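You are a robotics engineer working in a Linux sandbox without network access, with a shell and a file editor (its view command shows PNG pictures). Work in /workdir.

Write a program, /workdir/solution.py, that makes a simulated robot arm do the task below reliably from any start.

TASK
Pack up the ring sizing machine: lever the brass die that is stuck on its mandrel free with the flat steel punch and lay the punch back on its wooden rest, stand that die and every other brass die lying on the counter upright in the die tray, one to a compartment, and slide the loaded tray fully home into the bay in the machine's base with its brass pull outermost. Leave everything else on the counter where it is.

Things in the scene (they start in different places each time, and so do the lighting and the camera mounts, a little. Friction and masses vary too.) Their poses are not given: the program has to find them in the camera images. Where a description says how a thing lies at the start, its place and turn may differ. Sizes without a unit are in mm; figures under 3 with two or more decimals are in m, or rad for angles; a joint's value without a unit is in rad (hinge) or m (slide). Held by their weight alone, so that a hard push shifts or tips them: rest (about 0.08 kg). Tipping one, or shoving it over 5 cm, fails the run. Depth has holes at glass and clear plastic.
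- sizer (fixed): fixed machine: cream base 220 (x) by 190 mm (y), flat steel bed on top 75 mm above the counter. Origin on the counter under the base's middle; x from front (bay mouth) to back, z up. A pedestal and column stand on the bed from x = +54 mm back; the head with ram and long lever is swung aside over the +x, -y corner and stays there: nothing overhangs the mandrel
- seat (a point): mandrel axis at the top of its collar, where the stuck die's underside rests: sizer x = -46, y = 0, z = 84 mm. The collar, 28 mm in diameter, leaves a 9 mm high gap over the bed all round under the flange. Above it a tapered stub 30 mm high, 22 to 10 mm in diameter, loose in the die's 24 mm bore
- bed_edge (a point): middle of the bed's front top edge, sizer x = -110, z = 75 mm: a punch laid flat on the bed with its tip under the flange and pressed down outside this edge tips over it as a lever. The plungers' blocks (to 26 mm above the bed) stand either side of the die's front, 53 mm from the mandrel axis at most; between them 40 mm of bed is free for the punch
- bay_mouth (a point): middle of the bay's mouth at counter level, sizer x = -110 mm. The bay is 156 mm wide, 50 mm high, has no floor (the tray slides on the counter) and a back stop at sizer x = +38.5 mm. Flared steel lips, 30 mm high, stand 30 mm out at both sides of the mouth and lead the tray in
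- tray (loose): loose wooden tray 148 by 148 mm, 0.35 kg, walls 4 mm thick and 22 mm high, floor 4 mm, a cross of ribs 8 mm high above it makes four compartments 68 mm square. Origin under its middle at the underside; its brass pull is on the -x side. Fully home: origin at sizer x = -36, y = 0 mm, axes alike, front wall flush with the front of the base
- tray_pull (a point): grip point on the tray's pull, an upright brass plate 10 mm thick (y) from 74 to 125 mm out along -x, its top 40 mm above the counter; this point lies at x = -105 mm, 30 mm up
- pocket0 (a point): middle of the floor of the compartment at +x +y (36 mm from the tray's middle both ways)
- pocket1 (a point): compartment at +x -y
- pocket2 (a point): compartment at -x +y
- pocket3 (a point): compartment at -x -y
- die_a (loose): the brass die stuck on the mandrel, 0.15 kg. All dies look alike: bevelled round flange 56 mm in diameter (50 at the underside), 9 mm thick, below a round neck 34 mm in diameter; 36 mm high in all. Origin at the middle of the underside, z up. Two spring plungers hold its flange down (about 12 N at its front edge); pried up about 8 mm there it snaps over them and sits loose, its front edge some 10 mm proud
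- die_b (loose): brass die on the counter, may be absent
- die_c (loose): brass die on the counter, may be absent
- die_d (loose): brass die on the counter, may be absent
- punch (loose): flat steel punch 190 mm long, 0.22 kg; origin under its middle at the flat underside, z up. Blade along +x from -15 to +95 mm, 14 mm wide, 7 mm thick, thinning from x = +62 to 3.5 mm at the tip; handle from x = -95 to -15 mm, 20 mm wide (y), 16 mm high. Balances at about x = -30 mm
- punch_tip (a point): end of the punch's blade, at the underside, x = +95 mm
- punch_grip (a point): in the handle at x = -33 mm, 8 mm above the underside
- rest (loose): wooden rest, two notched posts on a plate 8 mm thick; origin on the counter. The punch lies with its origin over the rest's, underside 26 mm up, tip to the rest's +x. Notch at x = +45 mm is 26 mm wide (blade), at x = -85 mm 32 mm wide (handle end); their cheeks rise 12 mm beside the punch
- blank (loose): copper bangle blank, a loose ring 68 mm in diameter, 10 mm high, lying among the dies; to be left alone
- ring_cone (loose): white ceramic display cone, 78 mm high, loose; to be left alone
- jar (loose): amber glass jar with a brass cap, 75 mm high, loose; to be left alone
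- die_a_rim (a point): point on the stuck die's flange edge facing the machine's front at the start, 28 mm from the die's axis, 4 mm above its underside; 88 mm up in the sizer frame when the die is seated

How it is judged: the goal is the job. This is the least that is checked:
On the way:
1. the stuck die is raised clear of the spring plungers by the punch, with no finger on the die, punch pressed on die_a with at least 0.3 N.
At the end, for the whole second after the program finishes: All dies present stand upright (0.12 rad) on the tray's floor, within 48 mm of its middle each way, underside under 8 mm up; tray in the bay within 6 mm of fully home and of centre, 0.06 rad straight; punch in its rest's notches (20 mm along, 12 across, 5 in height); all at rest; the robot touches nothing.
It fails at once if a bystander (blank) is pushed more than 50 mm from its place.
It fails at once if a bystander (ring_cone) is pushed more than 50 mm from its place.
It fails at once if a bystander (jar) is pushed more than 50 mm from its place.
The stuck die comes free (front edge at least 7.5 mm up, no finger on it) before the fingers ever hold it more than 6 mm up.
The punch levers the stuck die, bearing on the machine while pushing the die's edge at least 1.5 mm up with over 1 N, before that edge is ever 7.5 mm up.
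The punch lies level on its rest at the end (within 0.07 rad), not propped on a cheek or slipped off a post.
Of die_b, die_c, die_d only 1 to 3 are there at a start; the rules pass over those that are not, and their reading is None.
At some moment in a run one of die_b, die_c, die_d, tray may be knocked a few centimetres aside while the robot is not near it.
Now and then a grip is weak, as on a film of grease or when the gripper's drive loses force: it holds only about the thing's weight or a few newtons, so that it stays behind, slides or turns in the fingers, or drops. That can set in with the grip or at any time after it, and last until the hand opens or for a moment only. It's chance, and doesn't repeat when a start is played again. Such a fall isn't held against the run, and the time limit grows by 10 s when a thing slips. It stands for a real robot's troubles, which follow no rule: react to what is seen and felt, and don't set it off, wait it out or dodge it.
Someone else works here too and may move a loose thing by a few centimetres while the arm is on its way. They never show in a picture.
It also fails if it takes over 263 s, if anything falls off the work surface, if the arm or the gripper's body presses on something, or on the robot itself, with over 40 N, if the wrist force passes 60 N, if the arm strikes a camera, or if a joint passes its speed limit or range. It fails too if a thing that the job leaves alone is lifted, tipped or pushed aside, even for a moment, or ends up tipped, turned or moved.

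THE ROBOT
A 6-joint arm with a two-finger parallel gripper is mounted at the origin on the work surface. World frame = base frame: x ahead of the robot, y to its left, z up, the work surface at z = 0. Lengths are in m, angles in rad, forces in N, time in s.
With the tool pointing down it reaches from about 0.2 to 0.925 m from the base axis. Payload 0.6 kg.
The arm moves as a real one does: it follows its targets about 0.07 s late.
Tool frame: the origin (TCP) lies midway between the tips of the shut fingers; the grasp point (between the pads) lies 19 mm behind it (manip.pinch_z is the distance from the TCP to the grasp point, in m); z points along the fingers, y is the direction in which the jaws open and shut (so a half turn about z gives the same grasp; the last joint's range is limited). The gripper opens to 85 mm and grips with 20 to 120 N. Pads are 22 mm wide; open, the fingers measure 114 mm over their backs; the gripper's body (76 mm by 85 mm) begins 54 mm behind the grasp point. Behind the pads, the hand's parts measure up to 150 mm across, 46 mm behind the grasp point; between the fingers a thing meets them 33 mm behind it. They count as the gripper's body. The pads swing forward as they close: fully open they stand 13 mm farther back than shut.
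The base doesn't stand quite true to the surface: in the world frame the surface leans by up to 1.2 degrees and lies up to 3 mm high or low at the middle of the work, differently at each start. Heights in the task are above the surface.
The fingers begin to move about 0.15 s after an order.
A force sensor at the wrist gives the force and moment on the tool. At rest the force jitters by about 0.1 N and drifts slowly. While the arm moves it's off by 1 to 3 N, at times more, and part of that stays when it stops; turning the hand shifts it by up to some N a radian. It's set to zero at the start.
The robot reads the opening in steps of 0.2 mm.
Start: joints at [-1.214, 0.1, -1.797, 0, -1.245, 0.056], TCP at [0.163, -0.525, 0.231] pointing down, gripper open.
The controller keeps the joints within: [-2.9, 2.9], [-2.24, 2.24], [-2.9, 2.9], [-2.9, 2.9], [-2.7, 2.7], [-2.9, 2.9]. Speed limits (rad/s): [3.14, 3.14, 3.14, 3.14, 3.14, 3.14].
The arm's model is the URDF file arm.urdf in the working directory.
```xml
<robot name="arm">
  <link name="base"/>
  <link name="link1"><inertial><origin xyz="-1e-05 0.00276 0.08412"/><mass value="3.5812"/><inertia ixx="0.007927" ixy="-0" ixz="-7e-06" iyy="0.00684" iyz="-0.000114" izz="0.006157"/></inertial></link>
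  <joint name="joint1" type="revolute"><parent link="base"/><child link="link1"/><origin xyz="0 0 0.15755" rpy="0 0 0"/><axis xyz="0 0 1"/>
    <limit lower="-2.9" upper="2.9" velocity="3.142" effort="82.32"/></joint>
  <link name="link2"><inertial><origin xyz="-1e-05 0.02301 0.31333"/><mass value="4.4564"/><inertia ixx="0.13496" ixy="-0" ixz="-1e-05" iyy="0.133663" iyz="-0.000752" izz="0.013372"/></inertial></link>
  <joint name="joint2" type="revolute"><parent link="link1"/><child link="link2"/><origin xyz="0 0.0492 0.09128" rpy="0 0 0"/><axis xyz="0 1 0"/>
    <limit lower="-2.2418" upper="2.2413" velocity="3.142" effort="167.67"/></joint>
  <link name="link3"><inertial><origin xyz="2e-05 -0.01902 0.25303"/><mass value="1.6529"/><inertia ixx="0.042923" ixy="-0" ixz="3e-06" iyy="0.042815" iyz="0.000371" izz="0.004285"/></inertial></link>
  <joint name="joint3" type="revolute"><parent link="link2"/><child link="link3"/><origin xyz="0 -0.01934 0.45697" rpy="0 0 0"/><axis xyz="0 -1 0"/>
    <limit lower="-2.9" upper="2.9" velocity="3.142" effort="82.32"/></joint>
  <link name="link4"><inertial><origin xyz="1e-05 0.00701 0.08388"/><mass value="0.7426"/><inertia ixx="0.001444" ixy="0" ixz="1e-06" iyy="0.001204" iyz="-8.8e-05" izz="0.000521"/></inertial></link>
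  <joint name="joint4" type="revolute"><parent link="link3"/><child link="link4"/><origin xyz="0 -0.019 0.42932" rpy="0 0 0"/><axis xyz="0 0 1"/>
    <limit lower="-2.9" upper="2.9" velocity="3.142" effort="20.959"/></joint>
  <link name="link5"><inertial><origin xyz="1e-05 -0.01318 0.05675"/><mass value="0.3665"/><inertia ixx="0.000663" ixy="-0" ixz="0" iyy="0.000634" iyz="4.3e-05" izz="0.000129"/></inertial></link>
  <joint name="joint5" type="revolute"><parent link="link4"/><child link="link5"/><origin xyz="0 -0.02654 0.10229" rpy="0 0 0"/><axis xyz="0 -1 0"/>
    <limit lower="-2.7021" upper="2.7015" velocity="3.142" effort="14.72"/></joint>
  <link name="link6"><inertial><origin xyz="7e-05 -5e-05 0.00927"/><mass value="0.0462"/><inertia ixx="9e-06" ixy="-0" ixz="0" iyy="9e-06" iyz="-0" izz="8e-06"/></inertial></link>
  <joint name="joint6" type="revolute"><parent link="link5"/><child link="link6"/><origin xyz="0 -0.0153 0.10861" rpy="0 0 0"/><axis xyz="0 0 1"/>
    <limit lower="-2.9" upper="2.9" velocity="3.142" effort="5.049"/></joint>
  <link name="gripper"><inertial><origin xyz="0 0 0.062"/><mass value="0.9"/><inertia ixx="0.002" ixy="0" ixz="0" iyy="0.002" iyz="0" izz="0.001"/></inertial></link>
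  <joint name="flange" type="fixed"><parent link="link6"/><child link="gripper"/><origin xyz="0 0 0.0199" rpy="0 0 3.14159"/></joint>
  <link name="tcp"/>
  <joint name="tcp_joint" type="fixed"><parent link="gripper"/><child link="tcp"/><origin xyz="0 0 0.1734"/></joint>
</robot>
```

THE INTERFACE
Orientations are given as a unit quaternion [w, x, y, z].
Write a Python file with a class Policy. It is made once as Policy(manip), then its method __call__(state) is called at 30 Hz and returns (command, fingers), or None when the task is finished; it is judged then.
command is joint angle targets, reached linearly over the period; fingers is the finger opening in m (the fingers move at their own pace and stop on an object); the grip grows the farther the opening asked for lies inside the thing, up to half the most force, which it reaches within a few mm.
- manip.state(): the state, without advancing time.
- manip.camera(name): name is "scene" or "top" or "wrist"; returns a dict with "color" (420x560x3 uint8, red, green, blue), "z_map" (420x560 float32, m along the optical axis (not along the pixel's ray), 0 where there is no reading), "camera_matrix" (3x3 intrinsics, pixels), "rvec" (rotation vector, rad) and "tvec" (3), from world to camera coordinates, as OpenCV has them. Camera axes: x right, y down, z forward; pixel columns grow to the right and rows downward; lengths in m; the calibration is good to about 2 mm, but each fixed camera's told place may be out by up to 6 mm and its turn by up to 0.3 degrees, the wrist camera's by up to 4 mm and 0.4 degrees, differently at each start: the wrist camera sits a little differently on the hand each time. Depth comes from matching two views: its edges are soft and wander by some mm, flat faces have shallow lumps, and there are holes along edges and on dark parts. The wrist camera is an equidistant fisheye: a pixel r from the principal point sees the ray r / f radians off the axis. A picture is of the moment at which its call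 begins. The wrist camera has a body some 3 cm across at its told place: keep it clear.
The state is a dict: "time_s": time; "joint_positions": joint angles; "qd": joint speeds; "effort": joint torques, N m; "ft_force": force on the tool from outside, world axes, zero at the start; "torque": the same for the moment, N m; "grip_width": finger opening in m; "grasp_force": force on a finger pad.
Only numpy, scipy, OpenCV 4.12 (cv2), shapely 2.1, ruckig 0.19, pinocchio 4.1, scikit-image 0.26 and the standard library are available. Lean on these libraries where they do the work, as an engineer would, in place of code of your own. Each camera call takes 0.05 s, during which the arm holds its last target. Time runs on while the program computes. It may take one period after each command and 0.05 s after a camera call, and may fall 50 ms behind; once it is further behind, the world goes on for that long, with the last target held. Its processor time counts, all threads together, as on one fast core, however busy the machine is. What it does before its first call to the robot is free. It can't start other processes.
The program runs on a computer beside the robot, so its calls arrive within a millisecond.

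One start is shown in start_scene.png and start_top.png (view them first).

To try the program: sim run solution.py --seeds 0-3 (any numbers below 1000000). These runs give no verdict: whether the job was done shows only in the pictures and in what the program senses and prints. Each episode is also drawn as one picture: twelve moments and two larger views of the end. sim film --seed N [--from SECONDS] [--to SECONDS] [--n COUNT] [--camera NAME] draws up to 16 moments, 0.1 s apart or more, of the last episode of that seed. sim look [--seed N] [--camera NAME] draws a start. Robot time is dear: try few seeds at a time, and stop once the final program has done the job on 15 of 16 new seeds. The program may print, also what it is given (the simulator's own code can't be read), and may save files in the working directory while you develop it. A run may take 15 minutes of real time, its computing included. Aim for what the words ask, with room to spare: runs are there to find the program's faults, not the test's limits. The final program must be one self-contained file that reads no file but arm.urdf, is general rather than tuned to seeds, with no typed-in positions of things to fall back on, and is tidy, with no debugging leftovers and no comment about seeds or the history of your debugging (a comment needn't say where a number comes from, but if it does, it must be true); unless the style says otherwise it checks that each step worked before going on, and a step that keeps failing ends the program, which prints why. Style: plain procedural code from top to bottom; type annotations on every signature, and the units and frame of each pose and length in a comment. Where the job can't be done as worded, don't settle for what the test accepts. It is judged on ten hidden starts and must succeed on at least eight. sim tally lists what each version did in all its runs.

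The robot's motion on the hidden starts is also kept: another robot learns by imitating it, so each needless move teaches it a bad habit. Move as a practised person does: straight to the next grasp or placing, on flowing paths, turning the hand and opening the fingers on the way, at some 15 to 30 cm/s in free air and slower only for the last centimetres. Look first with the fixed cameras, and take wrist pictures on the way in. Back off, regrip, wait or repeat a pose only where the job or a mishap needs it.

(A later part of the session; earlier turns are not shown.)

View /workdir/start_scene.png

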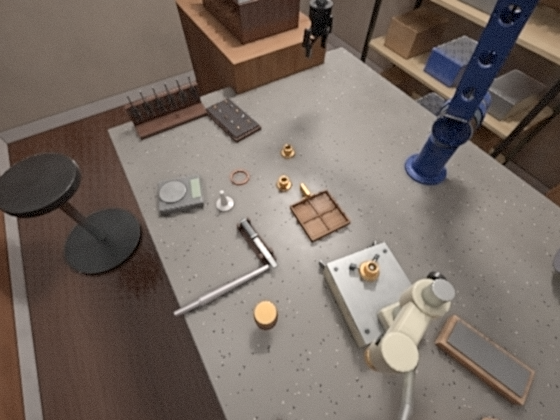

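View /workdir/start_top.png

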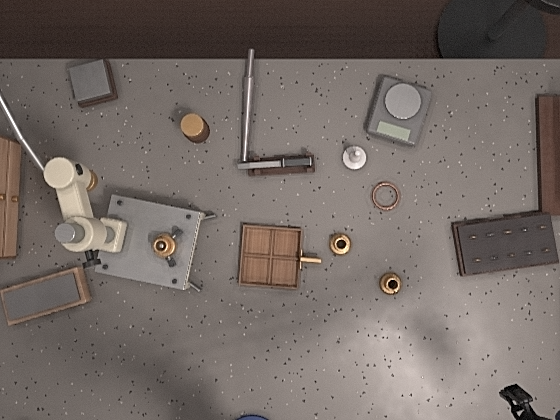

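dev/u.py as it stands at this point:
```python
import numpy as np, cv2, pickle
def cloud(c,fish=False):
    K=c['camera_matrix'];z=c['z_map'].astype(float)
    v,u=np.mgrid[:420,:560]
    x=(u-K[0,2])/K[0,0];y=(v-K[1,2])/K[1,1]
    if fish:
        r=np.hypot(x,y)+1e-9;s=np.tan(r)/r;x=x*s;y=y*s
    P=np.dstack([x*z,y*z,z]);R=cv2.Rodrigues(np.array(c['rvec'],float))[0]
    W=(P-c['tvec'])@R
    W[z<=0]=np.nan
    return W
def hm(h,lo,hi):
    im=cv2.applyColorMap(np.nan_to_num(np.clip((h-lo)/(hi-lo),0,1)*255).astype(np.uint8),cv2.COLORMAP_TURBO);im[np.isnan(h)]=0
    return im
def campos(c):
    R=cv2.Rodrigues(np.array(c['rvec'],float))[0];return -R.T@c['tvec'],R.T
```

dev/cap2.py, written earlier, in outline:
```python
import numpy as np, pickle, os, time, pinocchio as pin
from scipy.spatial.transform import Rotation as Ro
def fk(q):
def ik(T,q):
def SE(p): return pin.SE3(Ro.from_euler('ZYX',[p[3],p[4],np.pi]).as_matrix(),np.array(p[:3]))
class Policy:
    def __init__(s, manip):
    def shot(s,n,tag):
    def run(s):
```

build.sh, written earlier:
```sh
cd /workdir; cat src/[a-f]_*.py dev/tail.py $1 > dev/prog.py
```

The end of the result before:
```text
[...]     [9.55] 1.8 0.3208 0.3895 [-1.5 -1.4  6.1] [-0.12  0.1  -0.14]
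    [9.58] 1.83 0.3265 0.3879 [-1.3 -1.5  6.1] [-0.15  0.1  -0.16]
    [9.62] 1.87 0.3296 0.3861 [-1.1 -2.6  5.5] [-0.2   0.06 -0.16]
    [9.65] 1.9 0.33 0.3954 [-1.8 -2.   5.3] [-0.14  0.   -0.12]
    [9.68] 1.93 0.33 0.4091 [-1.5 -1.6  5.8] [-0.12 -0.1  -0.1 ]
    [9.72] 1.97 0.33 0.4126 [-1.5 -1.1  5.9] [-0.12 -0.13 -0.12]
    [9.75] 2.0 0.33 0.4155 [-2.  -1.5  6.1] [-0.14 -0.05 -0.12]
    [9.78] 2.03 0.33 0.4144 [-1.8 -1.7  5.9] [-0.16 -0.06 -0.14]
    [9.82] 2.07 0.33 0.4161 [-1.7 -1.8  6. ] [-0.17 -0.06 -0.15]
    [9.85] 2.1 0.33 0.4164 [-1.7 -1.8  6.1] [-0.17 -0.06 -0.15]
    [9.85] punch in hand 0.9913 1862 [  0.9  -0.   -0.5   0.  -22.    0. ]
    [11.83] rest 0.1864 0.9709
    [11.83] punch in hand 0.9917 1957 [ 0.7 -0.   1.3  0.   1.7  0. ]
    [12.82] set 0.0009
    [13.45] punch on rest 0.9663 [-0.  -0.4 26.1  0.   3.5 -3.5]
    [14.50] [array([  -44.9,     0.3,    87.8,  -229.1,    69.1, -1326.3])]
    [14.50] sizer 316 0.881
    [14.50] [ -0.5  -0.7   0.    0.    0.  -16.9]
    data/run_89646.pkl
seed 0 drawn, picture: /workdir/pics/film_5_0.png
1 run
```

```bash
cd /workdir; cat > dev/pics.py <<'E'
import sys;sys.path.insert(0,'dev')
from u import *
P=pickle.load(open(sys.argv[1],'rb'))[0]
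idx=[int(a) for a in sys.argv[2:]] or range(2,len(P))
L=[]
for i in idx:
    im=P[i]['color'][...,::-1].copy();cv2.putText(im,f"{i} t={P[i]['state']['time_s']:.2f}",(5,20),0,.6,(0,0,255),2);L.append(im)
n=3 if len(L)<=9 else 4 if len(L)<=16 else 5
while len(L)%n:L.append(L[0]*0)
im=np.vstack([np.hstack(L[i:i+n]) for i in range(0,len(L),n)])
cv2.imwrite('dev/a.png',cv2.resize(im,None,fx=3/n,fy=3/n,interpolation=cv2.INTER_AREA))
E
cat > dev/speed.py <<'E'
import sys;sys.path.insert(0,'dev')
from u import *
from cap2 import fk
P,log=pickle.load(open(sys.argv[1],'rb'))[:2]
t=np.array([s['time_s'] for s,_ in log]);X=np.array([fk(s['joint_positions']).translation for s,_ in log])
import pinocchio as pin, cap2
V=np.array([np.linalg.norm((pin.computeFrameJacobian(cap2.M,cap2.D,s['joint_positions'],cap2.F)@s['qd'])[:3]) for s,_ in log])
F=np.array([s['ft_force'] for s,_ in log]);w=np.array([s['grip_width'] for s,_ in log]);g=np.array([s['grasp_force'] for s,_ in log])
a,b=(float(sys.argv[2]),float(sys.argv[3])) if len(sys.argv)>2 else (0,t[-1])
im=np.full((900,1600,3),255,np.uint8);px=lambda t:((np.array(t)-a)/(b-a)*1600).astype(int)
for s in range(int(a),int(b)+1):
    cv2.line(im,(int(px(s)),0),(int(px(s)),900),(225,225,225));cv2.putText(im,str(s),(int(px(s)),12),0,.4,(0,0,0))
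for c in P: cv2.line(im,(int(px(c['state']['time_s'])),0),(int(px(c['state']['time_s'])),300),(0,200,255))
def pl(y,y0,sc,col): cv2.polylines(im,[np.c_[px(t),y0-y*sc].astype(np.int32)],False,col,1,cv2.LINE_AA)
for y in (300,220,140,60,520,750,700,650):cv2.line(im,(0,y),(1600,y),(200,200,200))
pl(V,300,800,(0,0,0));pl(X[:,2],520,1000,(255,0,0));pl(w,520,1000,(0,160,0));pl(g,520,1,(200,0,200))
for k,col in enumerate([(0,0,255),(0,160,0),(255,0,0)]):pl(F[:,k],750,5,col)
cv2.imwrite('dev/m.png',im)
E
python dev/pics.py data/run_89646.pkl; python dev/speed.py data/run_89646.pkl
```

View /workdir/dev/a.png

View /workdir/dev/m.png

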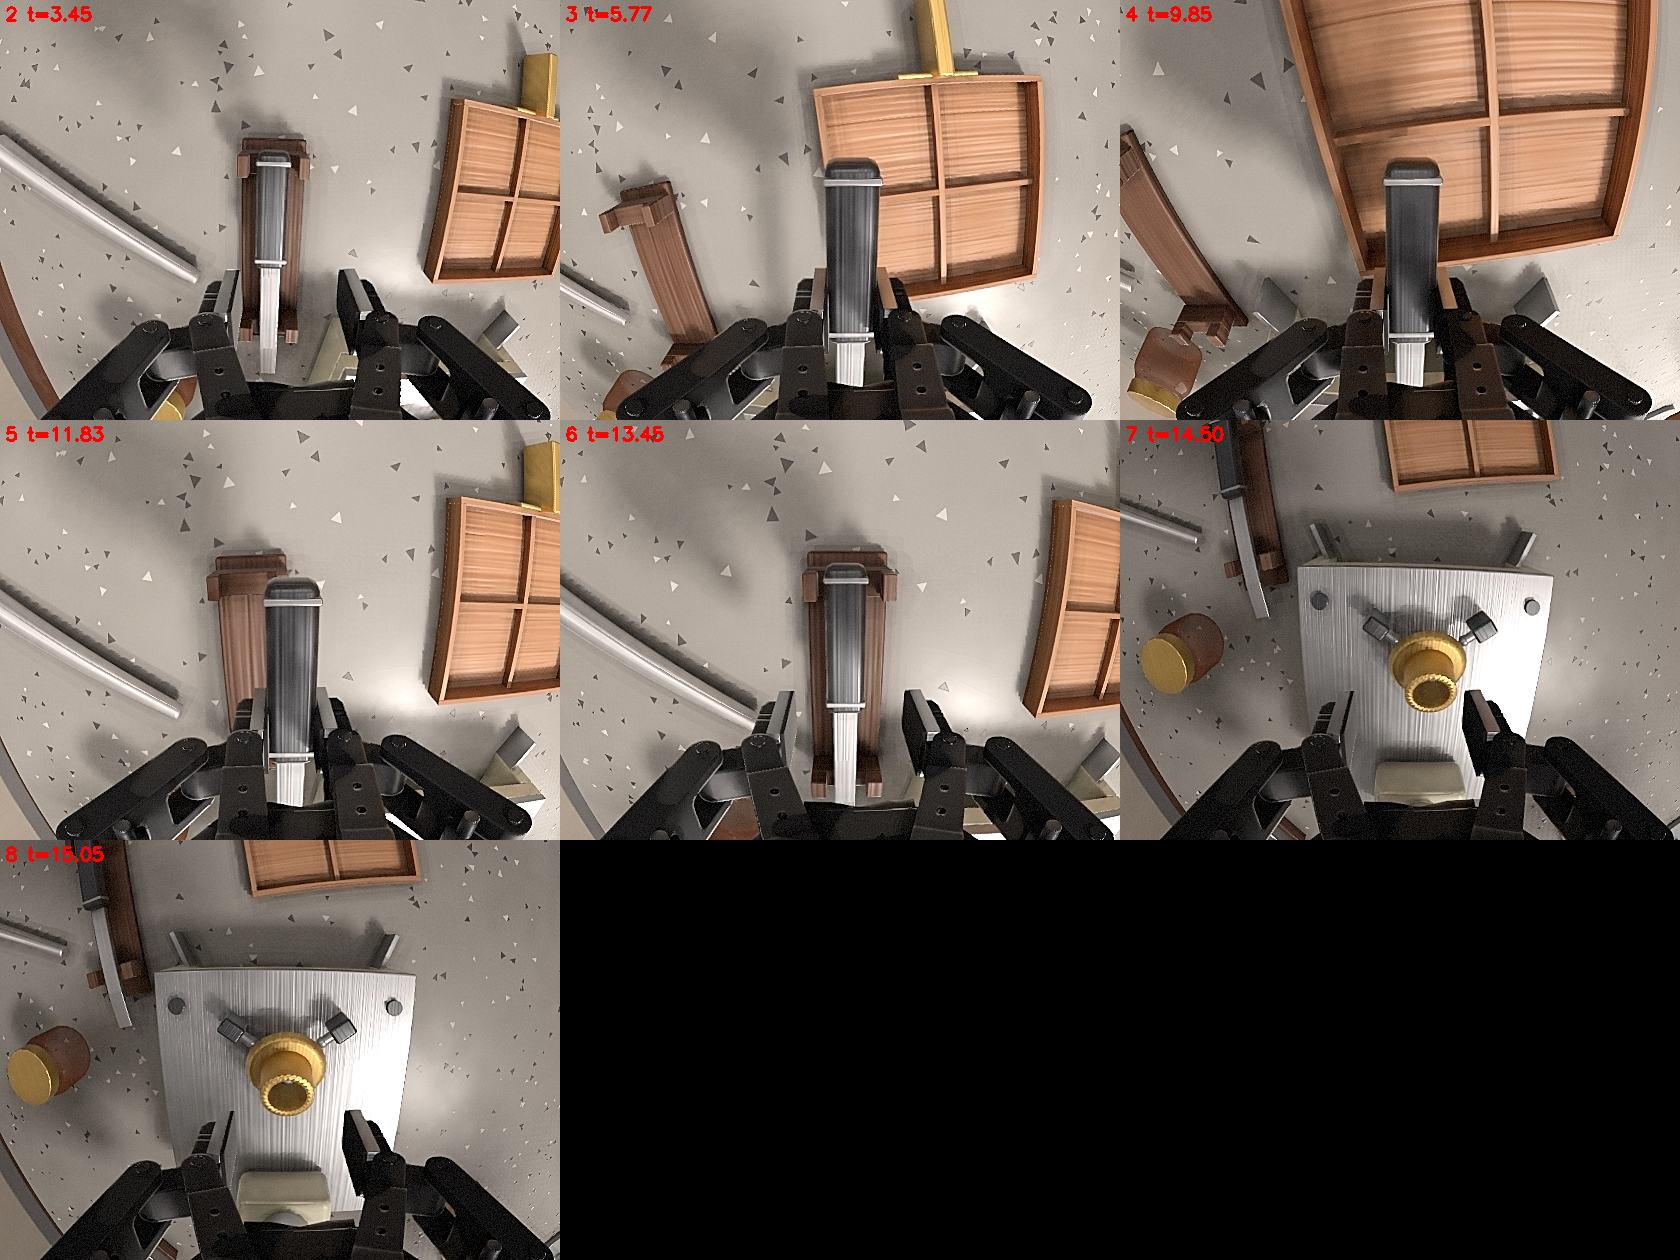

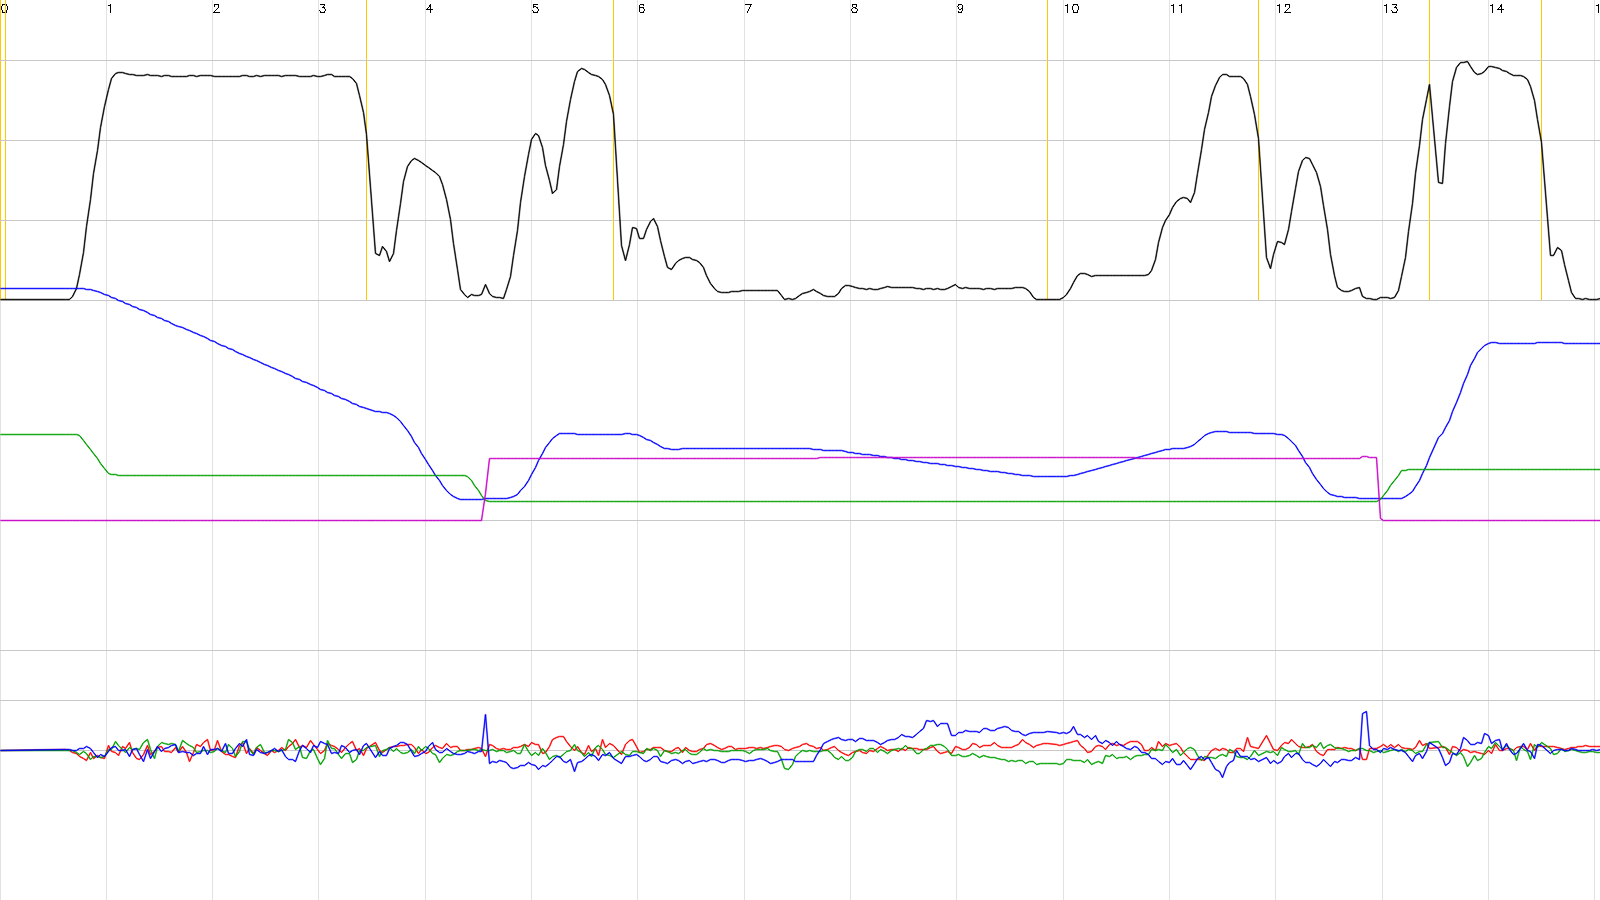

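```bash
cd /workdir; cat > src/a_head.py <<'E'
"""Pack up the ring sizing machine.

The stuck die is levered free with the punch, the punch goes back on its rest, all dies go
into the tray and the tray is slid into the machine's bay.

Units are m, rad, s and N unless a comment says otherwise. Frames:
  base     the robot's base, in which cameras and forces are reported.
  counter  the base frame tilted and lifted so that the counter is its plane z = 0. Every pose
           and point is in this frame unless a comment names another.
  hand     origin at the TCP, z up along the fingers toward the wrist, y along the jaws' travel,
           x away from the wrist camera.
  sizer, tray, punch, rest, die: each thing's own frame, as in the task description.
"Coords" are a pose written as [x, y, z (m), roll, pitch, yaw (rad)].

Steps that move the arm are generators: each value they yield is one period's command.
"""
from collections.abc import Callable, Generator, Iterator, Sequence
from dataclasses import dataclass, field
from functools import partial
from typing import Any

import cv2
import numpy as np
import pinocchio as pin
import ruckig
from scipy import ndimage
from scipy.interpolate import BPoly
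from scipy.optimize import least_squares
from scipy.spatial import cKDTree
from skimage.measure import LineModelND, ransac
from skimage.registration import phase_cross_correlation

Array = np.ndarray
Pose = pin.SE3
Command = tuple[Array, float]  # joint targets (rad) and finger opening (m)
type Step[Result] = Generator[Command, None, Result]


class Mishap(Exception):
    """Something slipped, dropped or was in the way; the step may be tried again."""


class JobFailed(Exception):
    """A step cannot be done; the message says why."""


# -------------------------------------------------------------------------------------------------
# The things

MM = 1e-3
UP = np.array([0.0, 0.0, 1.0])

# Shapes as boxes [x0, x1, y0, y1, z0, z1] in the thing's own frame, written in mm, kept in m
PUNCH = MM * np.array([[-95, -15, -10, 10, 0, 16], [-15, 62, -7, 7, 0, 7], [62, 95, -7, 7, 0, 5]])
REST = MM * np.array([
    [-99, 59, -22, 22, 0, 8], [-92, -78, -22, 22, 0, 26], [38, 52, -19, 19, 0, 26],
    [-92, -78, 16, 22, 0, 38], [-92, -78, -22, -16, 0, 38],
    [38, 52, 13, 19, 0, 38], [38, 52, -19, -13, 0, 38]])
LOADED_REST = np.vstack([REST, PUNCH + MM * np.array([0, 0, 0, 0, 26, 26])])
TRAY = MM * np.array([
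    [-74, 74, -74, 74, 0, 4], [-74, 74, 70, 74, 0, 22], [-74, 74, -74, -70, 0, 22],
    [70, 74, -74, 74, 0, 22], [-74, -70, -74, 74, 0, 22],
    [-2, 2, -74, 74, 0, 12], [-74, 74, -2, 2, 0, 12], [-125, -74, -5, 5, 4, 40]])
TRAY_BRASS = MM * np.array([[-127, -74, -6, 6, 0, 42], [-78, -72, -26, 26, 0, 24]])
SIZER = MM * np.array([  # base, lips, die with plungers' blocks, pedestal and column
    [-110, 110, -95, 95, 0, 75], [-142, -110, 76, 100, 0, 31], [-142, -110, -100, -76, 0, 31],
    [-88, -15, 18, 46, 0, 103], [-88, -15, -46, -18, 0, 103], [-75, -15, -30, 30, 0, 128],
    [30, 250, -250, 120, 0, 500]])
# Outlines on the counter: the same, reaching above and below z = 0
TRAY_PLAN = MM * np.array([[-74, 74, -74, 74, -999, 999], [-125, -74, -5, 5, -999, 999]])
REST_PLAN = MM * np.array([[-99, 59, -22, 22, -999, 999], [59, 95, -7, 7, -999, 999]])
BED_PLAN = MM * np.array([[-110, 110, -95, 95, -999, 999]])

# Points and lengths, m, in the frame named
SEAT = np.array([-0.046, 0.0, 0.084])  # sizer: underside of the seated die
BED_EDGE = np.array([-0.110, 0.0, 0.075])  # sizer: the lever's fulcrum
COLLAR_X = -0.060  # sizer: front of the collar under the die
LIP = np.array([[-0.110, 0.078], [-0.140, 0.093]])  # sizer: root and end of the +y lip, in plan
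TRAY_HOME_X = -0.036  # sizer: the tray's origin when it is home
TRAY_HALF = 0.074
POCKETS = MM * np.array([[36, 36, 4], [36, -36, 4], [-36, 36, 4], [-36, -36, 4]])  # tray
PUNCH_TIP = np.array([0.095, 0.0, 0.0])  # punch
PUNCH_GRIP = np.array([-0.033, 0.0, 0.008])  # punch
PUNCH_ON_REST = np.array([0.0, 0.0, 0.026])  # rest: the punch's origin
DIE_HEIGHT, FLANGE_RADIUS, NECK_RADIUS, BORE_RADIUS = 0.036, 0.028, 0.017, 0.012
HANDLE_WIDTH, PULL_WIDTH = 0.020, 0.010
TOPPLED = 1.92  # tilt of a die lying on its side, rad


@dataclass
class Scene:
    """What is known of the things on the counter."""
    sizer: Pose
    rest: Pose
    punch: Pose
    tray: Pose
    dies: list[Pose]  # those not yet in the tray, the next one first
    clutter: Array = field(default_factory=lambda: np.zeros((0, 3)))  # points of all else, m
    filled: set[int] = field(default_factory=set)  # compartments that hold a die
    stuck: bool = True  # whether the plungers still hold the first die


# -------------------------------------------------------------------------------------------------
# Geometry

def pose_of(coords: Sequence[float]) -> Pose:
    """The pose that has these coords."""
    coords = np.asarray(coords, float)
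    return Pose(pin.rpy.rpyToMatrix(coords[3:]), coords[:3].copy())


def coords_of(pose: Pose) -> Array:
    """The coords of a pose, with the yaw between 0 and 2 pi like the last joint's range."""
    roll, pitch, yaw = pin.rpy.matrixToRpy(pose.rotation)
    return np.r_[pose.translation, roll, pitch, yaw % (2 * np.pi)]


def at(point: Sequence[float], pitch: float = 0.0, yaw: float = 0.0) -> Pose:
    """The pose at a point (m), turned by yaw about z and then by pitch about the new y (rad)."""
    return pose_of([*point, 0.0, pitch, yaw])


def yaw_of(pose: Pose) -> float:
    """Heading of a pose's x axis, rad."""
    return float(np.arctan2(pose.rotation[1, 0], pose.rotation[0, 0]))


def tilt_of(pose: Pose) -> float:
    """Angle between a pose's z axis and that of its parent frame, rad."""
    return float(np.arccos(np.clip(pose.rotation[2, 2], -1.0, 1.0)))


def gap(first: Pose, second: Pose) -> float:
    """Distance (m) between two poses, seen from above."""
    return float(np.linalg.norm(first.translation[:2] - second.translation[:2]))


def into(pose: Pose, points: Array) -> Array:
    """Points (m) expressed in the frame of a pose."""
    return (points - pose.translation) @ pose.rotation


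def out_of(pose: Pose, points: Array) -> Array:
    """Points (m) given in the frame of a pose, expressed in its parent frame."""
    return points @ pose.rotation.T + pose.translation


def thin(points: Array, count: int) -> Array:
    """An even sample of no more than about twice count points."""
    return points[::max(1, len(points) // count)]


def box_distance(boxes: Array, points: Array) -> Array:
    """Signed distance (m) of points from a set of boxes in the same frame."""
    x, y, z = (np.maximum(boxes[:, 2 * i, None] - points[:, i],
                          points[:, i] - boxes[:, 2 * i + 1, None]) for i in range(3))
    outside = np.sqrt(np.maximum(x, 0) ** 2 + np.maximum(y, 0) ** 2 + np.maximum(z, 0) ** 2)
    return (outside + np.minimum(np.maximum(np.maximum(x, y), z), 0)).min(axis=0)


def die_distance(points: Array) -> Array:
    """Signed distance (m) of points in a die's frame from the die."""
    section = np.array([[BORE_RADIUS, FLANGE_RADIUS, -1, 1, 0, 0.009],
                        [BORE_RADIUS, NECK_RADIUS, -1, 1, 0, DIE_HEIGHT]])
    radius = np.hypot(points[:, 0], points[:, 1])
    return box_distance(section, np.c_[radius, np.zeros(len(points)), points[:, 2]])


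def hand_boxes(opening: float) -> Array:
    """Boxes (m, hand frame) round the fingers at an opening (m), the body and the camera."""
    pad = opening / 2 / MM
    return MM * np.array([
        [-12, 12, pad, pad + 15, 0, 45], [-12, 12, -pad - 15, -pad, 0, 45],
        [-20, 20, pad, pad + 35, 35, 60], [-20, 20, -pad - 35, -pad, 35, 60],
        [-20, 20, -75, 75, 55, 120], [-40, 40, -45, 45, 73, 250], [-100, -40, -25, 20, 125, 170]])


E
cat > src/b_see.py <<'E'
# -------------------------------------------------------------------------------------------------
# From pictures to points

WORK_CENTRE = np.array([0.55, 0.0, 0.0])  # middle of the region that is searched, m
WORK_REACH = 0.55  # half the side of that region, m
PAD_HALF_WIDTH, OPEN_PAD_TIP = 0.010, 0.0146  # x and z of an open pad's corners, m, hand frame
TOP_BRASS_HUE, WRIST_BRASS_HUE = 28.5, 31.5  # degrees; redder than this is wood or copper


@dataclass
class View:
    """The pixels of one picture that have depth and do not show the hand."""
    points: Array  # N x 3, m
    grey: Array  # N, brightness
    brass: Array  # N, bool
    wood: Array  # N, bool
    hand: Pose  # where the hand was


def camera_pose(picture: dict[str, Array]) -> Pose:
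    """The told pose of a picture's camera, base frame."""
    rotation = cv2.Rodrigues(np.asarray(picture["rvec"], float))[0]
    return Pose(rotation, np.asarray(picture["tvec"], float)).inverse()


def pixel_rays(picture: dict[str, Array], fisheye: bool) -> Array:
    """Every pixel's ray in the camera frame, scaled to unit depth."""
    matrix = picture["camera_matrix"]
    rows, columns = np.indices(picture["z_map"].shape)
    x, y = (columns - matrix[0, 2]) / matrix[0, 0], (rows - matrix[1, 2]) / matrix[1, 1]
    angle = np.hypot(x, y) + 1e-9
    stretch = np.tan(angle) / angle if fisheye else 1.0
    return np.dstack([x * stretch, y * stretch, np.ones_like(x)]).astype(np.float32)


def fisheye_pixels(matrix: Array, points: Array) -> Array:
    """Pixels (column, row) at which the wrist camera sees points (m, camera frame)."""
    zero = np.zeros(3)
    return cv2.fisheye.projectPoints(points[None], zero, zero, matrix, np.zeros(4))[0][0]


def sparse_points(picture: dict[str, Array], rays: Array, camera: Pose) -> Array:
    """A thinned point cloud (m) of a picture, in the parent frame of the camera's pose."""
    depth = picture["z_map"][::8, ::8]
    return out_of(camera, rays[::8, ::8][depth > 0] * depth[depth > 0, None])


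def counter_plane(points: Array) -> Array:
    """[a, b, c] of the plane z = a x + b y + c (m) on which most points near z = 0 lie."""
    design = np.c_[points[:, :2], np.ones(len(points))]
    plane = np.zeros(3)
    for band in (0.03, 0.015, 0.008, 0.005, 0.003, 0.002):
        near = np.abs(design @ plane - points[:, 2]) < band
        if near.sum() < 30:
            raise JobFailed("a camera does not see the counter")
        plane = np.linalg.lstsq(design[near], points[near, 2], rcond=None)[0]
    return plane


def counter_pose(top_points: Array, wrist_points: Array) -> Pose:
    """The counter frame in the base frame, from two cameras' points (m, base frame).

    The slope is the mean of both. The height at the middle of the work is the nearer wrist
    camera's, drawn toward zero because the camera is less sure than the base's +-3 mm."""
    wrist_plane = counter_plane(wrist_points)
    slope = (counter_plane(top_points)[:2] + wrist_plane[:2]) / 2
    middle = np.median(wrist_points[:, :2], axis=0)
    seen = wrist_plane @ np.r_[middle, 1.0] + slope @ (WORK_CENTRE[:2] - middle)
    height = np.clip(0.35 * seen, -0.002, 0.002) - slope @ WORK_CENTRE[:2]
    return pose_of([0.0, 0.0, height, slope[1], -slope[0], 0.0])


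def wrist_mount(picture: dict[str, Array], told: Pose, opening: float) -> Pose:
    """The wrist camera's pose in the hand frame: the told one, moved and rolled until the
    outlines of the fully open pads (opening in m) lie where the picture shows them."""
    matrix = picture["camera_matrix"]
    grey = cv2.GaussianBlur(cv2.cvtColor(picture["color"], cv2.COLOR_RGB2GRAY), (0, 0), 0.8)
    slope_v, slope_u = np.gradient(np.log(grey + 60.0))
    reach = 18  # pixels
    shift_v, shift_u = np.mgrid[-reach:reach + 1, -reach:reach + 1]
    anchors, seen = [], []
    for side in (-1, 1):
        x, y, z = PAD_HALF_WIDTH, side * opening / 2, OPEN_PAD_TIP
        # A pad's outline, m, hand frame: across its tip, along its tip, up its far edge
        edges = np.array([[[-x, y + side * 0.006, z], [-x, y + side * 0.001, z]],
                          [[-0.8 * x, y, z], [0.8 * x, y, z]],
                          [[x, y, z + 0.005], [x, y, z + 0.025]]])
        score = np.zeros(shift_u.shape)
        for start, end in edges:
            pixels = fisheye_pixels(matrix, into(told, np.linspace(start, end, 12)))
            along = (pixels[-1] - pixels[0]) / np.linalg.norm(pixels[-1] - pixels[0])
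            brightening_outward = side * (slope_v * along[0] - slope_u * along[1])
            where = [shift_v + pixels[:, 1, None, None], shift_u + pixels[:, 0, None, None]]
            score += ndimage.map_coordinates(brightening_outward, where, order=1).mean(axis=0)
        fine = cv2.resize(score, None, fx=9, fy=9, interpolation=cv2.INTER_CUBIC)
        best_shift = (np.array(cv2.minMaxLoc(fine)[3]) - 4) / 9 - reach
        anchors.append(edges[1, 0])
        seen.append(fisheye_pixels(matrix, into(told, edges[1, :1]))[0] + best_shift)

    def moved(change: Array) -> Pose:
        return told * at(change[:3], yaw=change[3])

    def misfit(change: Array) -> Array:
        error = fisheye_pixels(matrix, into(moved(change), np.array(anchors))) - seen
        return np.r_[error.ravel() / 0.3, change / [0.003, 0.003, 0.003, 0.005]]

    change = least_squares(misfit, np.zeros(4), x_scale=MM).x
    DBG('mount', change * 1e3)
    if np.abs(change[:3]).max() > 0.008:
        print("the pads were not found in the wrist picture; using the told camera mount")
        return told
    return moved(change)


def make_view(picture: dict[str, Array], rays: Array, camera: Pose, hand: Pose, opening: float,
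              stride: int, brass_hue: float) -> View:
    """Turn every stride-th pixel into a point, leaving out the hand (fingers' opening in m).

    The counter is the reference: depth is rescaled and heights are levelled to put it at z = 0,
    and colours are balanced to make it grey."""
    sparse = sparse_points(picture, rays, camera)
    plane = counter_plane(sparse)
    level = plane @ np.r_[np.median(sparse[:, :2], axis=0), 1.0]
    scale = camera.translation[2] / (camera.translation[2] - level)
    depth = picture["z_map"][::stride, ::stride].ravel()
    raw = out_of(camera, rays[::stride, ::stride].reshape(-1, 3) * depth[:, None])
    points = camera.translation + (raw - camera.translation) * scale
    points[:, 2] = (raw[:, 2] - raw[:, :2] @ plane[:2] - plane[2]) * scale

    keep = (depth > 0) & (points[:, 2] > -0.02)
    from_hand = into(hand, points)
    beside = np.flatnonzero(keep & (from_hand[:, 2] > -0.006) & (np.abs(from_hand[:, 0]) < 0.05))
    keep[beside] = box_distance(hand_boxes(opening + 0.008), from_hand[beside]) > 0.005

    colour = picture["color"][::stride, ::stride].astype(np.float32)
    tint = np.median(colour.reshape(-1, 3)[keep & (np.abs(points[:, 2]) < 0.003)][::20], axis=0)
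    balanced = cv2.cvtColor(colour * (tint.mean() / tint), cv2.COLOR_RGB2HSV)
    hue, saturation, value = balanced.reshape(-1, 3).T  # hue in degrees
    coloured = (saturation > 0.15) & (value > 25)
    brass = coloured & (hue >= brass_hue) & ((hue < 48) | ((hue < 66) & (saturation > 0.3)))
    wood = coloured & ((hue < brass_hue) | (hue > 345))
    return View(points[keep], value[keep].astype(float), brass[keep], wood[keep], hand)


# -------------------------------------------------------------------------------------------------
# Fitting shapes to points

# Which of its coords a fit may change
PLANAR, TILTING, BETWEEN_PADS, FREE = (0, 1, 5), (0, 1, 2, 3, 4), (0, 2, 4), (0, 1, 2, 3, 4, 5)
GOOD_FIT = 0.7  # share of the points that must lie on a fitted shape's surface


def grid_mean(points: Array, values: Array, centre: Array, half: int,
              cell: float) -> tuple[Array, Array]:
    """The mean value in each cell (m) of a grid [x, y] of 2 half + 1 cells a side round a
    centre (m), and which cells hold any point."""
    size = 2 * half + 1
    i, j = (np.rint((points[:, k] - centre[k]) / cell).astype(int) + half for k in (0, 1))
    inside = (i >= 0) & (i < size) & (j >= 0) & (j < size)
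    index = (i * size + j)[inside]
    count = np.bincount(index, minlength=size * size).reshape(size, size)
    total = np.bincount(index, values[inside], size * size).reshape(size, size)
    return (total / np.maximum(count, 1)).astype(np.float32), count > 0


def match_plan(points: Array, heights: Array, boxes: Array, centre: Array, reach: float,
               yaws: Array, cell: float) -> tuple[Pose, float]:
    """Slide and turn a shape over a map, in cells (m), of the heights (m) given for the points.

    Returns the best pose within reach (m) of the centre (m), and the share of the shape that
    the map bears out. Cells without points count neither way."""
    margin = 0.016  # of free counter round the shape, m
    half = int((np.hypot(np.abs(boxes[:, :2]).max(), np.abs(boxes[:, 2:4]).max()) + margin) / cell)
    x, y = np.mgrid[-half:half + 1, -half:half + 1] * cell
    plan = np.max([top * np.clip(np.minimum(x - x0, x1 - x) / cell + 0.5, 0, 1)
                   * np.clip(np.minimum(y - y0, y1 - y) / cell + 0.5, 0, 1)
                   for x0, x1, y0, y1, _, top in boxes], axis=0)
    support = ndimage.binary_dilation(plan > 0, iterations=round(margin / cell))
    steps = round(reach / cell)
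    mean, known = grid_mean(points, heights, centre, half + steps, cell)
    # Correlating these two sums plan^2 / 2 - (mean - plan)^2 over the known cells of the support
    template = np.dstack([support, plan, plan ** 2]).astype(np.float32)
    terms = np.dstack([-mean ** 2, 2 * mean, -0.5 * known]).astype(np.float32)
    best_gain, best_pose = -np.inf, Pose.Identity()
    for yaw in yaws:
        turn = cv2.getRotationMatrix2D((half, half), np.degrees(yaw), 1.0)
        gain = cv2.matchTemplate(terms, cv2.warpAffine(template, turn, plan.shape), cv2.TM_CCORR)
        _, peak, _, (j, i) = cv2.minMaxLoc(gain)
        if peak > best_gain:
            best_gain = peak
            best_pose = at([*centre[:2] + (np.array([i, j]) - steps) * cell, 0.0], yaw=yaw)
    return best_pose, best_gain / (0.5 * float((plan ** 2).sum()))


def fit_pose(points: Array, distance: Callable[[Array], Array], guess: Pose, free: Sequence[int],
             slack: float = 0.008) -> tuple[Pose, float]:
    """Move a shape, given by its distance function, onto the points (m) within slack (m) of it.

    Returns its pose and the share of those points that end up on its surface."""
    local = into(guess, points)
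    local = thin(local[np.abs(local).max(axis=1) < 0.15], 4000)
    local = thin(local[distance(local) < slack], 600)
    if len(local) < 40:
        return guess, 0.0
    unit = np.array([MM, MM, MM, 0.02, 0.02, 0.02])[list(free)]

    def moved(change: Array) -> Pose:
        coords = np.zeros(6)
        coords[list(free)] = change * unit
        return pose_of(coords)

    def misfit(change: Array) -> Array:
        return np.r_[distance(into(moved(change), local)) / MM, 0.1 * change]

    result = least_squares(misfit, np.full(len(free), 0.5), loss="cauchy", f_scale=1.5,
                           max_nfev=15, xtol=1e-2, ftol=1e-3)
    return guess * moved(result.x), float(np.mean(np.abs(result.fun[:len(local)]) < 2.5))


def best_guesses(points: Array, distance: Callable[[Array], Array],
                 guesses: list[Pose]) -> list[Pose]:
    """Poses of a shape, sorted so that the one with most points (m) near its surface is first."""
    sample = thin(points, 120)
    return sorted(guesses,
                  key=lambda guess: -np.exp(-(distance(into(guess, sample)) / 0.004) ** 2).sum())


E
cat > src/c_find.py <<'E'
# -------------------------------------------------------------------------------------------------
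# Finding things roughly, in the top view

def blobs(view: View, chosen: Array, cell: float) -> list[Array]:
    """The areas that the chosen points cover, each as the centres [x, y] (m) of its cells (m)."""
    half = round(WORK_REACH / cell)
    share, _ = grid_mean(view.points, chosen, WORK_CENTRE, half, cell)
    covered = ndimage.binary_fill_holes(ndimage.binary_closing(share > 0.4, iterations=2))
    labels, _ = ndimage.label(ndimage.binary_opening(covered, iterations=2))
    return [WORK_CENTRE[:2] + (np.array(cells).T - half) * cell
            for cells in ndimage.value_indices(labels, ignore_value=0).values()]


def match_tray(view: View, centre: Array, reach: float, yaws: Array) -> tuple[Pose, float]:
    """The tray's rough pose within reach (m) of a point (m), by colour, and how much matched."""
    low = view.points[:, 2] < 0.046
    outline = TRAY_PLAN.copy()
    outline[:, 5] = 1.0
    coloured = (view.wood | view.brass)[low]
    return match_plan(view.points[low], coloured, outline, centre, reach, yaws, 0.004)


def spot_tray(view: View) -> Pose:
    """The tray's pose."""
    yaws = np.linspace(-np.pi, np.pi, 60, endpoint=False)
    wooden = [blob for blob in blobs(view, view.wood & (view.points[:, 2] < 0.03), 0.004)
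              if 0.012 < len(blob) * 0.004 ** 2 < 0.045]
    tray, matched = max((match_tray(view, blob.mean(axis=0), 0.024, yaws) for blob in wooden),
                        key=lambda match: match[1], default=(None, 0.0))
    DBG('spot tray', matched, len(wooden))
    if matched < 0.5:
        raise JobFailed("the tray is not to be seen")
    return tray


def spot_rest(view: View) -> Pose:
    """The pose of the rest with the punch on it."""
    match = partial(match_plan, view.points, view.points[:, 2], LOADED_REST)
    rough, _ = match(WORK_CENTRE, 0.35, np.linspace(-np.pi, np.pi, 36, endpoint=False), 0.005)
    yaws = yaw_of(rough) + np.linspace(-0.15, 0.15, 7)
    rest, matched = match(rough.translation, 0.03, np.r_[yaws, yaws + np.pi], 0.003)
    DBG('spot rest', matched)
    if matched < 0.3:
        raise JobFailed("the punch and its rest are not to be seen")
    return rest


def spot_dies(view: View, tray: Pose) -> list[Pose]:
    """The poses of the dies; the one on the mandrel comes first."""
    loose, seated = [], []
    off_tray = box_distance(TRAY_PLAN, into(tray, view.points[view.brass])) > 0.008
    brass = view.brass.copy()
    brass[view.brass] = off_tray
    for blob in blobs(view, brass, 0.003):
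        centre, radius = cv2.minEnclosingCircle(blob.astype(np.float32) / MM)
        if not 20 < radius < 38 or len(blob) * 0.003 ** 2 < 0.0011:
            continue
        centre = np.array(centre) * MM
        over_neck = np.linalg.norm(view.points[:, :2] - centre, axis=1) < NECK_RADIUS + 0.003
        top = np.percentile(view.points[over_neck, 2], 90)
        if 0.015 < top < 0.055:
            loose.append(at([*centre, 0.0]))
        elif 0.1 < top < 0.135:
            seated.append(at([*centre, SEAT[2]]))
    if len(seated) != 1:
        raise JobFailed("the die on the mandrel is not to be seen")
    return seated + sorted(loose, key=lambda die: gap(die, tray))


def spot_sizer(view: View, die: Pose) -> Pose:
    """The sizer's pose, from how its bed lies round the die on its mandrel."""
    centre = die.translation * [1, 1, 0]
    near = view.points[np.linalg.norm(view.points[:, :2] - centre[:2], axis=1) < 0.2]
    near = near[near[:, 2] < 0.09]

    def turned(yaw: float) -> Pose:
        return at(centre, yaw=yaw) * at([-SEAT[0], 0.0, 0.0])

    def misfit(yaw: float) -> float:
        local = into(turned(yaw), near)
        height = BED_EDGE[2] * np.clip(0.5 - box_distance(BED_PLAN, local) / 0.008, 0, 1)
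        return float(np.minimum(np.abs(height - near[:, 2]), 0.04).mean())

    rough = min(np.linspace(-np.pi, np.pi, 36, endpoint=False), key=misfit)
    return turned(min(rough + np.linspace(-0.1, 0.1, 21), key=misfit))


def clutter_in(view: View, scene: Scene) -> Array:
    """The points (m) of a picture that belong neither to the counter nor to a thing of the job."""
    height = view.points[:, 2]
    near = np.abs(view.points[:, :2] - WORK_CENTRE[:2]).max(axis=1) < WORK_REACH
    points = thin(view.points[near & (height < 0.14) & ((height > 0.012) | view.wood)], 12000)
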